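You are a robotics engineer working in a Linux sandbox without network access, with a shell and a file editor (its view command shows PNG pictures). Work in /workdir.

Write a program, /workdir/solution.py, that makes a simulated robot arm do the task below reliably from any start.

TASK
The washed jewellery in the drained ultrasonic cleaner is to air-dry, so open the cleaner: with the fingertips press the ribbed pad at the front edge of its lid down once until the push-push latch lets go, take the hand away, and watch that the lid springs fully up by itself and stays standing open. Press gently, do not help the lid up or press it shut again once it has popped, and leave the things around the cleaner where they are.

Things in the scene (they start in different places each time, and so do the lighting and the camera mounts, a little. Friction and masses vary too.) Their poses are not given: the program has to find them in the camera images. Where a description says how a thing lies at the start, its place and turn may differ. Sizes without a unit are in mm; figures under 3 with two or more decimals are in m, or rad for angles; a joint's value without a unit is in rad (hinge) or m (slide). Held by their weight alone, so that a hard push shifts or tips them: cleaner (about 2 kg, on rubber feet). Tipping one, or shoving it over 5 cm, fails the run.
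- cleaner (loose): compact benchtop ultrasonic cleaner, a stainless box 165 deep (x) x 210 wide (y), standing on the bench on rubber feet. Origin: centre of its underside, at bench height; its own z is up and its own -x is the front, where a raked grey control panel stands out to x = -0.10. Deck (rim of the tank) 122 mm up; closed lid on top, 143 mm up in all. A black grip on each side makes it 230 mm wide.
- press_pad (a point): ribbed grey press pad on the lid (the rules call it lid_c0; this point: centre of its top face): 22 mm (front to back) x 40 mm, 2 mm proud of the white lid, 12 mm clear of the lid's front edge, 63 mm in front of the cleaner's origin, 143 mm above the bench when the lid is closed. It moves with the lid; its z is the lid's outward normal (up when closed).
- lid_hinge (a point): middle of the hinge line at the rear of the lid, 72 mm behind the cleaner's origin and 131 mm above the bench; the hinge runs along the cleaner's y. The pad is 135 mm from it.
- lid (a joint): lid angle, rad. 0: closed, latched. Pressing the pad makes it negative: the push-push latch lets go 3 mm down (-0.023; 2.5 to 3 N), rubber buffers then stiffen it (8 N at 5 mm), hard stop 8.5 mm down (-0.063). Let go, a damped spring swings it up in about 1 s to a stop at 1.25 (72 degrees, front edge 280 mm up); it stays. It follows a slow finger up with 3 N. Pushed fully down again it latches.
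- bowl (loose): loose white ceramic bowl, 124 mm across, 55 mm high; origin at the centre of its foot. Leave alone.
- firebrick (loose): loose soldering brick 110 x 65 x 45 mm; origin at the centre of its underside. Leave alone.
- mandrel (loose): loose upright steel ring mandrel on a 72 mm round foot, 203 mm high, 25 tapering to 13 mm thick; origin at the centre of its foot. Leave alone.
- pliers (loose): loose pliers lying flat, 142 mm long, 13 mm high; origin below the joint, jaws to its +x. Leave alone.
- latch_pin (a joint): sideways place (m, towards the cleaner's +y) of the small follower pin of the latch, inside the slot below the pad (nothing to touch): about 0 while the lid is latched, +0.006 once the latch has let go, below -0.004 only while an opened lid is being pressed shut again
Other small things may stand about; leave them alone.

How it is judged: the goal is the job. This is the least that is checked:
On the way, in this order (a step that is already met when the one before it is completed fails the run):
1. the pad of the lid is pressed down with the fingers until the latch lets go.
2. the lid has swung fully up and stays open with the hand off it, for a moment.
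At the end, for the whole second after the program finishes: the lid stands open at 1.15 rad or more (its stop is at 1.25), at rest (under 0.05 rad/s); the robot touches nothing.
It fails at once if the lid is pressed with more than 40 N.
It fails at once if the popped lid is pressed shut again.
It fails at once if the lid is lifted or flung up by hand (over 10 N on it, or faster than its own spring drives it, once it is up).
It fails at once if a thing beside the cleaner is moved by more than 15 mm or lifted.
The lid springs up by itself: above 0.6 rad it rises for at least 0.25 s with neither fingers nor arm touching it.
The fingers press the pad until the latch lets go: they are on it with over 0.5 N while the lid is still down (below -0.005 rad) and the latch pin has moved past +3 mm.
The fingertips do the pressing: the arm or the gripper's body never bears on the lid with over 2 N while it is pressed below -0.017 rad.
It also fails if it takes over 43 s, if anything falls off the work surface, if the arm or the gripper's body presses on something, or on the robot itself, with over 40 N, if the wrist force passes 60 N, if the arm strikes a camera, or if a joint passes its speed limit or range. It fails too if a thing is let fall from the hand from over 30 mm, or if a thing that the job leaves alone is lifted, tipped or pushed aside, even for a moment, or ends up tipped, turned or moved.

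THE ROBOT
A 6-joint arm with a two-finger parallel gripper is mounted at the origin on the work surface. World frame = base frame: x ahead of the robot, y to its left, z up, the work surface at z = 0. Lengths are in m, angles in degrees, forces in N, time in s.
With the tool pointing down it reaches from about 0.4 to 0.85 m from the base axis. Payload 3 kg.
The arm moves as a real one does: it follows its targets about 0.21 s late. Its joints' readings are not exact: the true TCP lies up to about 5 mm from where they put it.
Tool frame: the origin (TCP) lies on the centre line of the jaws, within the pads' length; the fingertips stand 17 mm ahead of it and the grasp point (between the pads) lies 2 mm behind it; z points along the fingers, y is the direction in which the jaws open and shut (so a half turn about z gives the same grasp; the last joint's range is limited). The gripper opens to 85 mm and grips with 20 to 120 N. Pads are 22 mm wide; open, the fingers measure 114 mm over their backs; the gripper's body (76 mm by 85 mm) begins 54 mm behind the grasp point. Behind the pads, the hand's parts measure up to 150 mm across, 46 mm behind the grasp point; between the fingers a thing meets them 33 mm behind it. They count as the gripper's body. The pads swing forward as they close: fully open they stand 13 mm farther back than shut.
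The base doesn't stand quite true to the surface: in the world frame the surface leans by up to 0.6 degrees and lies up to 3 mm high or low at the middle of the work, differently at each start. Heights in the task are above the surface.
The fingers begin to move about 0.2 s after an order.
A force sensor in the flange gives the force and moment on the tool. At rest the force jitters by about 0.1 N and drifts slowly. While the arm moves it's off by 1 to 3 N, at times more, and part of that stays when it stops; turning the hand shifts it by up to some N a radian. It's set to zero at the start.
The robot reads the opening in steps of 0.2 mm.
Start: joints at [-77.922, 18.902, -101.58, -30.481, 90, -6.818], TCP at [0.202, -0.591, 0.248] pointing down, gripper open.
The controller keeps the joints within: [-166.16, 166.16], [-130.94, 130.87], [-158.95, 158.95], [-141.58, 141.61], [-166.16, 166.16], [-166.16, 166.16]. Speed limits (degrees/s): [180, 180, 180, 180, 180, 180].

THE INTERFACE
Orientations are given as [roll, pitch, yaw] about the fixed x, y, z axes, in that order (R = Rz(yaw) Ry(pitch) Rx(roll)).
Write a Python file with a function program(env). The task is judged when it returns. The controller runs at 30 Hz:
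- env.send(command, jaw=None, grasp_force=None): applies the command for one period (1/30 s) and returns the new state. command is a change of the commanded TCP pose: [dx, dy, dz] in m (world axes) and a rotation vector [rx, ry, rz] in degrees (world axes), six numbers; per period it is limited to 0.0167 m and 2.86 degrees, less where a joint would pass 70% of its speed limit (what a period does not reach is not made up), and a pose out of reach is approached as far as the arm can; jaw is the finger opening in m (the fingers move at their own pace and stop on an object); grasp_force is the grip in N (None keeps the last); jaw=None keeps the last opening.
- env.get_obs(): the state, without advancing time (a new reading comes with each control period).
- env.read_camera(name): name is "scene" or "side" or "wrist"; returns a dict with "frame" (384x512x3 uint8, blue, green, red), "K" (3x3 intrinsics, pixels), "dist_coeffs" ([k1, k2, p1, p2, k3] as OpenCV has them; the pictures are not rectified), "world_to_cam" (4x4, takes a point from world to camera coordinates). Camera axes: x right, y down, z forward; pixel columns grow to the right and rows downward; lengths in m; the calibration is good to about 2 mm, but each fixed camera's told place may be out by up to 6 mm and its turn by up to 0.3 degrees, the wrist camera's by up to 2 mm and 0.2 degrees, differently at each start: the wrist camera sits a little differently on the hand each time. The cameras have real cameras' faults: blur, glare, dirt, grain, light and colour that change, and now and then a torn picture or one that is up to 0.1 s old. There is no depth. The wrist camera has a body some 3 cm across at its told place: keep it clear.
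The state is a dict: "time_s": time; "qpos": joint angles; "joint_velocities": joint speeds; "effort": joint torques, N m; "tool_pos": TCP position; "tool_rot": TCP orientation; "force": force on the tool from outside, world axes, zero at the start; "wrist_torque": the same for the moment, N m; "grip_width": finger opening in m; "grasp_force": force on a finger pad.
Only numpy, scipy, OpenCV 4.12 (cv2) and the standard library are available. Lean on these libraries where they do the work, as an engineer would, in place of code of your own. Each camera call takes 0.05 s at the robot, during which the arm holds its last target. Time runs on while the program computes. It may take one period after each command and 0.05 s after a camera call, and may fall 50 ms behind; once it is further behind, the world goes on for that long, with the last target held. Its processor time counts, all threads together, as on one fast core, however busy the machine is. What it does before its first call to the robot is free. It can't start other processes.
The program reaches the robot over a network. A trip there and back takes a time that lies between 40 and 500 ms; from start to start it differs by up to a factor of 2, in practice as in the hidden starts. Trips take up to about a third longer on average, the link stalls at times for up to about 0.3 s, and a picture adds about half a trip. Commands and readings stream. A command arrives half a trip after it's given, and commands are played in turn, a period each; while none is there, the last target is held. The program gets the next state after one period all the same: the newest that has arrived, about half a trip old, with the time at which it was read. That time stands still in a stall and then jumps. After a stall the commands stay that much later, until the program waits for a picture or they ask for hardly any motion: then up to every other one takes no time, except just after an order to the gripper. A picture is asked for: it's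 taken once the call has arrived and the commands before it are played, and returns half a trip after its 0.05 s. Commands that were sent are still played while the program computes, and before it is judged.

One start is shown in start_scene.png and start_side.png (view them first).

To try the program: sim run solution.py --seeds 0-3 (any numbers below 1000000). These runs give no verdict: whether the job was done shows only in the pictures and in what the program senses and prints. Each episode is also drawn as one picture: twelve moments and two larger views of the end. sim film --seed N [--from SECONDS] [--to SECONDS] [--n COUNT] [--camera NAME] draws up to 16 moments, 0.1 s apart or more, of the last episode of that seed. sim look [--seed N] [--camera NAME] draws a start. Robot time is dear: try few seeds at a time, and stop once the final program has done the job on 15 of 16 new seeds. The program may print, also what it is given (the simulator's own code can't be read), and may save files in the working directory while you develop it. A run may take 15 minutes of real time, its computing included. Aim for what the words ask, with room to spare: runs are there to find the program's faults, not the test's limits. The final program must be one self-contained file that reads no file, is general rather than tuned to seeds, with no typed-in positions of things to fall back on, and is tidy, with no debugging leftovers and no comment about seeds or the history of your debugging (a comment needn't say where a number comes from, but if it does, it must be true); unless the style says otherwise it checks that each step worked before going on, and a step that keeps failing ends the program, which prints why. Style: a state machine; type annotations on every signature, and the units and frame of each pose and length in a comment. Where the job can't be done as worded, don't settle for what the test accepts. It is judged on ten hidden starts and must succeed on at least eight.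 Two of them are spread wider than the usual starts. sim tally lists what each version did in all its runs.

View /workdir/start_scene.png

View /workdir/start_side.png

```bash
cd /workdir; ls -la; sim --help; sim run --help; sim look --help; nproc
```

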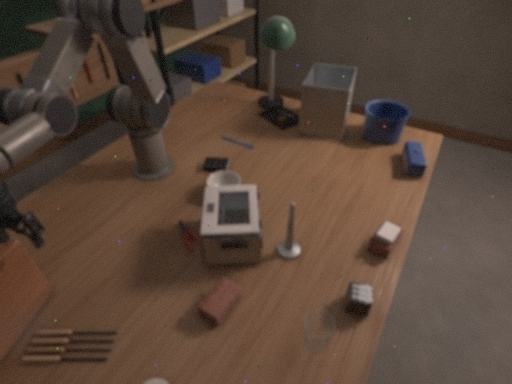

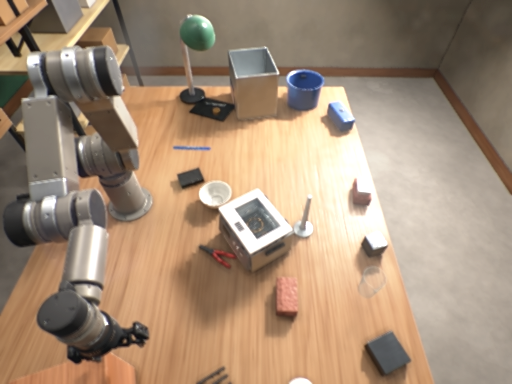

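```text
total 532
drwxr-xr-x  3 agent agent   4096 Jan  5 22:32 .
drwxr-xr-x 23 root  root    4096 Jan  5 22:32 ..
drwxr-xr-x  2 agent agent   4096 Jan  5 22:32 pics
-rw-r--r--  1 agent agent 291857 Jan  1  1970 start_scene.png
-rw-r--r--  1 agent agent 235660 Jan  1  1970 start_side.png
usage: sim [-h] {run,look,film,tally} ...

positional arguments:
  {run,look,film,tally}

options:
  -h, --help            show this help message and exit
usage: sim run [-h] [--seeds SEEDS] [--film] program

positional arguments:
  program

options:
  -h, --help     show this help message and exit
  --seeds SEEDS
  --film
usage: sim look [-h] [--seed SEED] [--camera CAMERA]

options:
  -h, --help       show this help message and exit
  --seed SEED
  --camera CAMERA
4
```

```bash
cd /workdir; for s in 1 2 3 4 5 6; do sim look --seed $s; done; sim look --seed 1 --camera wrist; ls pics; python3 -c "import cv2,scipy,numpy;print(cv2.__version__,scipy.__version__,numpy.__version__)"; python3 -V
```

```text
picture: /workdir/pics/look_1.png
picture: /workdir/pics/look_2.png
picture: /workdir/pics/look_3.png
picture: /workdir/pics/look_4.png
picture: /workdir/pics/look_5.png
picture: /workdir/pics/look_6.png
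picture: /workdir/pics/look_7.png
look_1.png
look_2.png
look_3.png
look_4.png
look_5.png
look_6.png
look_7.png
4.12.0 1.16.1 2.3.5
Python 3.13.15
```

```bash
cd /workdir; python3 -c "
import cv2,numpy as np
im=[cv2.imread(f'pics/look_{i}.png') for i in range(1,8)]
print([i.shape for i in im])
cv2.imwrite('m.png',np.vstack([np.hstack(im[:3]),np.hstack(im[3:6])]))"
```

View /workdir/m.png

View /workdir/pics/look_7.png

```text
[(384, 512, 3), (384, 512, 3), (384, 512, 3), (384, 512, 3), (384, 512, 3), (384, 512, 3), (384, 512, 3)]
```

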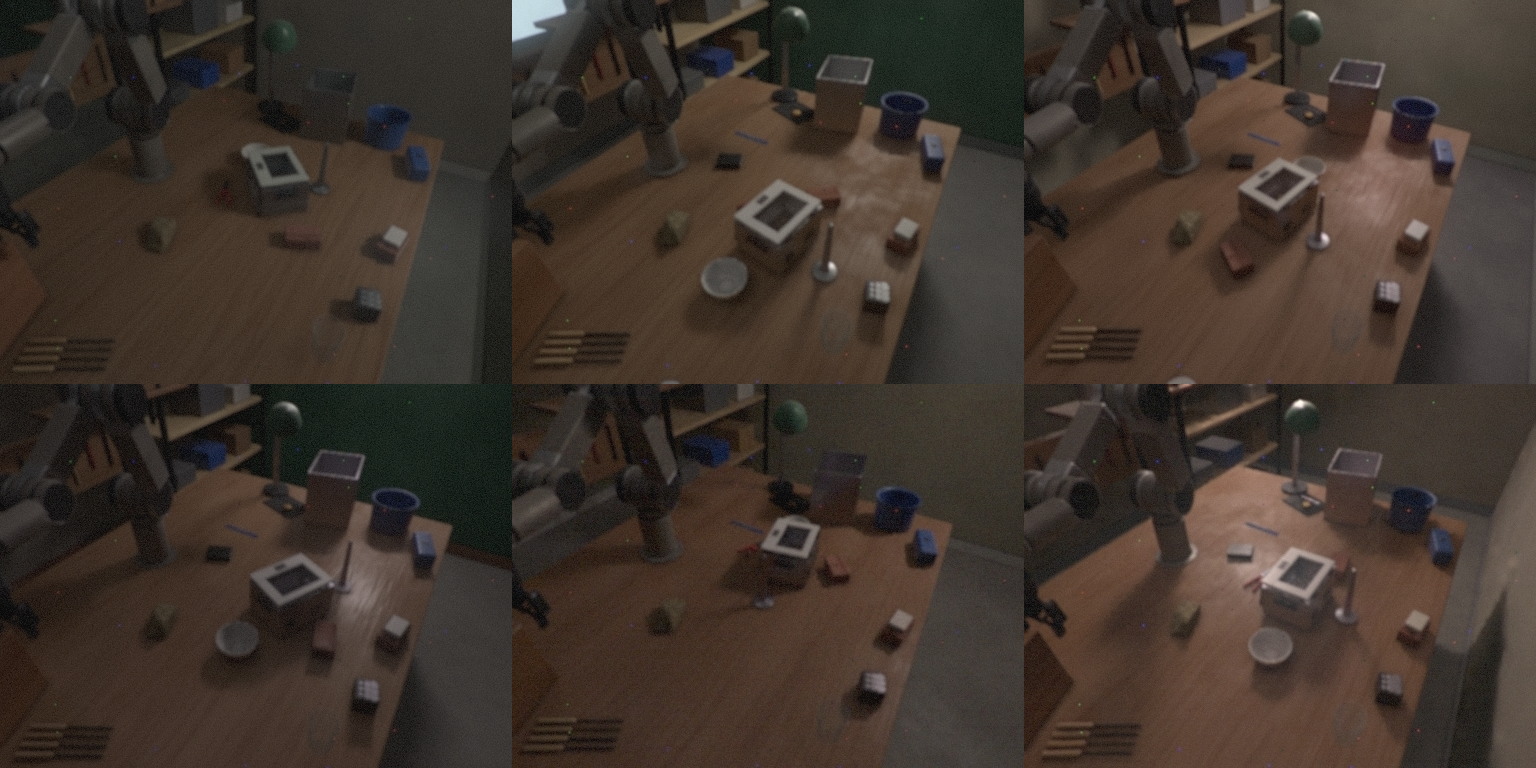

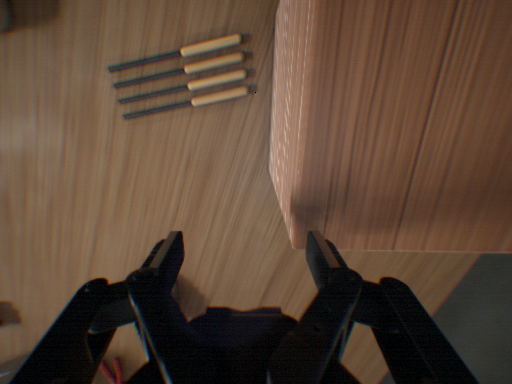

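```bash
cd /workdir; mkdir -p data; cat > probe.py <<'E'
import numpy as np, pickle, time
def program(env):
    np.set_printoptions(precision=4,suppress=True)
    o=env.get_obs(); print(o)
    d={'obs':o}
    for n in ('scene','side','wrist'):
        c=env.read_camera(n); d[n]=c
        print(n,c.keys(),np.array(c['K']).ravel(),c['dist_coeffs'],'\n',np.linalg.inv(c['world_to_cam']), env.get_obs()['time_s'])
    pickle.dump(d,open(f'data/p_{int(c["frame"].sum())}.pkl','wb'))
E
sim run probe.py --seeds 0-3; ls data
```

```text
seed 0: ran (2.02 s)
  peaks (forces smoothed over 0.04 s; joint_speed as a share of its limit): {'wrist_N': 0.02, 'joint_speed': 0.0}
  printed:
    {'time_s': 0.0, 'qpos': array([ -77.9212,   18.9293, -101.6002,  -30.4623,   90.0002,   -6.82  ]), 'joint_velocities': array([ 0.0476, -0.0276, -0.0799, -0.0273, -0.0861,  0.0057]), 'effort': array([ -0.0313, -49.0241,  23.0113,  -5.6922,  -0.009 ,   0.0224]), 'tool_pos': array([ 0.2024, -0.5911,  0.2477]), 'tool_rot': array([-179.9918,    0.0667,  -71.1012]), 'force': array([0., 0., 0.]), 'wrist_torque': array([-0.    , -0.0006,  0.0003]), 'grasp_force': 0.0, 'grip_width': 0.085337}
    scene dict_keys(['frame', 'K', 'dist_coeffs', 'world_to_cam']) [343.84   0.   256.3    0.   343.68 191.82   0.     0.     1.  ] [-0.028   0.0185  0.      0.      0.    ] 
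     [[ 0.8666  0.3306 -0.3738  0.9121]
     [ 0.499  -0.5694  0.6533 -0.7592]
     [ 0.0031 -0.7527 -0.6584  0.8447]
     [ 0.      0.      0.      1.    ]] 0.175
    side dict_keys(['frame', 'K', 'dist_coeffs', 'world_to_cam']) [312.56    0.    259.212   0.    312.12  193.892   0.      0.      1.   ] [-0.0551  0.0623 -0.0006  0.0009 -0.0206] 
     [[ 0.9999  0.0101 -0.0025  0.5077]
     [ 0.0093 -0.7653  0.6436 -0.7692]
     [ 0.0046 -0.6436 -0.7653  0.9789]
     [ 0.      0.      0.      1.    ]] 0.4333
    wrist dict_keys(['frame', 'K', 'dist_coeffs', 'world_to_cam']) [214.24    0.    246.348   0.    229.536 183.852   0.      0.      1.   ] [0. 0. 0. 0. 0.] 
     [[-0.946  -0.3069 -0.1039  0.2297]
     [-0.324   0.8944  0.3082 -0.6704]
     [-0.0017  0.3253 -0.9456  0.3721]
     [ 0.      0.      0.      1.    ]] 0.6583
seed 1: ran (1.98 s)
  peaks (forces smoothed over 0.04 s; joint_speed as a share of its limit): {'wrist_N': 0.03, 'joint_speed': 0.0}
  printed:
    {'time_s': 0.0, 'qpos': array([ -77.9316,   18.9301, -101.6013,  -30.4631,   90.0003,   -6.8178]), 'joint_velocities': array([-0.0212,  0.0188, -0.0892, -0.034 ,  0.0863,  0.0808]), 'effort': array([  0.366 , -49.2328,  22.9903,  -5.6794,   0.0617,   0.0523]), 'tool_pos': array([ 0.2023, -0.5911,  0.2477]), 'tool_rot': array([-179.9916,    0.0677,  -71.1138]), 'force': array([0., 0., 0.]), 'wrist_torque': array([0.0066, 0.0044, 0.0025]), 'grasp_force': 0.0, 'grip_width': 0.085337}
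    scene dict_keys(['frame', 'K', 'dist_coeffs', 'world_to_cam']) [343.84   0.   256.3    0.   343.68 191.82   0.     0.     1.  ] [-0.028   0.0185  0.      0.      0.    ] 
     [[ 0.8709  0.3092 -0.3819  0.9214]
     [ 0.4914 -0.5485  0.6765 -0.7754]
     [-0.0003 -0.7769 -0.6296  0.8046]
     [ 0.      0.      0.      1.    ]] 0.1667
    side dict_keys(['frame', 'K', 'dist_coeffs', 'world_to_cam']) [312.56    0.    259.212   0.    312.12  193.892   0.      0.      1.   ] [-0.0551  0.0623 -0.0006  0.0009 -0.0206] 
     [[ 0.9995 -0.0306 -0.0097  0.5153]
     [-0.0177 -0.7759  0.6306 -0.7488]
     [-0.0269 -0.6301 -0.776   0.9949]
     [ 0.      0.      0.      1.    ]] 0.4
    wrist dict_keys(['frame', 'K', 'dist_coeffs', 'world_to_cam']) [214.24    0.    246.348   0.    229.536 183.852   0.      0.      1.   ] [0. 0. 0. 0. 0.] 
     [[-0.9461 -0.3068 -0.1038  0.2296]
     [-0.3238  0.8945  0.3082 -0.6704]
     [-0.0017  0.3253 -0.9456  0.3721]
     [ 0.      0.      0.      1.    ]] 0.625
seed 2: ran (2.25 s)
  peaks (forces smoothed over 0.04 s; joint_speed as a share of its limit): {'wrist_N': 0.03, 'joint_speed': 0.0}
  printed:
    {'time_s': 0.0, 'qpos': array([ -77.9162,   18.9301, -101.6008,  -30.4624,   89.9995,   -6.8171]), 'joint_velocities': array([-0.0308, -0.0409,  0.0565,  0.0757,  0.0716, -0.0685]), 'effort': array([ -0.1214, -49.1151,  28.0961,  -5.6942,  -0.006 ,  -0.0404]), 'tool_pos': array([ 0.2024, -0.5911,  0.2477]), 'tool_rot': array([-179.9923,    0.0681,  -71.0991]), 'force': array([0., 0., 0.]), 'wrist_torque': array([-0.0001,  0.001 ,  0.0007]), 'grasp_force': 0.0, 'grip_width': 0.085337}
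    scene dict_keys(['frame', 'K', 'dist_coeffs', 'world_to_cam']) [343.84   0.   256.3    0.   343.68 191.82   0.     0.     1.  ] [-0.028   0.0185  0.      0.      0.    ] 
     [[ 0.8662  0.3202 -0.3836  0.9298]
     [ 0.4995 -0.5764  0.6467 -0.754 ]
     [-0.014  -0.7518 -0.6592  0.8271]
     [ 0.      0.      0.      1.    ]] 0.225
    side dict_keys(['frame', 'K', 'dist_coeffs', 'world_to_cam']) [312.56    0.    259.212   0.    312.12  193.892   0.      0.      1.   ] [-0.0551  0.0623 -0.0006  0.0009 -0.0206] 
     [[ 0.9999  0.0016  0.0138  0.5016]
     [-0.0073 -0.7875  0.6162 -0.7525]
     [ 0.0119 -0.6163 -0.7874  1.011 ]
     [ 0.      0.      0.      1.    ]] 0.5417
    wrist dict_keys(['frame', 'K', 'dist_coeffs', 'world_to_cam']) [214.24    0.    246.348   0.    229.536 183.852   0.      0.      1.   ] [0. 0. 0. 0. 0.] 
     [[-0.946  -0.307  -0.1039  0.2297]
     [-0.3241  0.8944  0.3082 -0.6704]
     [-0.0017  0.3253 -0.9456  0.3721]
     [ 0.      0.      0.      1.    ]] 0.8583
seed 3: ran (1.9 s)
  peaks (forces smoothed over 0.04 s; joint_speed as a share of its limit): {'wrist_N': 0.03, 'joint_speed': 0.0}
  printed:
    {'time_s': 0.0, 'qpos': array([ -77.9122,   18.9299, -101.6016,  -30.4625,   90.0017,   -6.8182]), 'joint_velocities': array([-0.0446,  0.0461,  0.0024,  0.046 , -0.013 , -0.0554]), 'effort': array([ -2.4852, -49.3848,  22.9414,  -5.6254,   0.0135,  -0.008 ]), 'tool_pos': array([ 0.2025, -0.5911,  0.2477]), 'tool_rot': array([-179.9901,    0.0684,  -71.0939]), 'force': array([0., 0., 0.]), 'wrist_torque': array([-0.0052,  0.0008,  0.0039]), 'grasp_force': 0.0, 'grip_width': 0.085337}
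    scene dict_keys(['frame', 'K', 'dist_coeffs', 'world_to_cam']) [343.84   0.   256.3    0.   343.68 191.82   0.     0.     1.  ] [-0.028   0.0185  0.      0.      0.    ] 
     [[ 0.8632  0.3382 -0.3749  0.9222]
     [ 0.5049 -0.5695  0.6486 -0.7661]
     [ 0.0058 -0.7491 -0.6624  0.833 ]
     [ 0.      0.      0.      1.    ]] 0.15
    side dict_keys(['frame', 'K', 'dist_coeffs', 'world_to_cam']) [312.56    0.    259.212   0.    312.12  193.892   0.      0.      1.   ] [-0.0551  0.0623 -0.0006  0.0009 -0.0206] 
     [[ 0.9999  0.0104  0.0129  0.4773]
     [-0.0001 -0.7764  0.6302 -0.7427]
     [ 0.0166 -0.6301 -0.7763  0.9765]
     [ 0.      0.      0.      1.    ]] 0.35
    wrist dict_keys(['frame', 'K', 'dist_coeffs', 'world_to_cam']) [214.24    0.    246.348   0.    229.536 183.852   0.      0.      1.   ] [0. 0. 0. 0. 0.] 
     [[-0.946  -0.3071 -0.1039  0.2298]
     [-0.3242  0.8944  0.3082 -0.6704]
     [-0.0017  0.3253 -0.9456  0.3721]
     [ 0.      0.      0.      1.    ]] 0.5417
4 run
p_42777287.pkl
p_49866579.pkl
p_64602939.pkl
p_93217665.pkl
```

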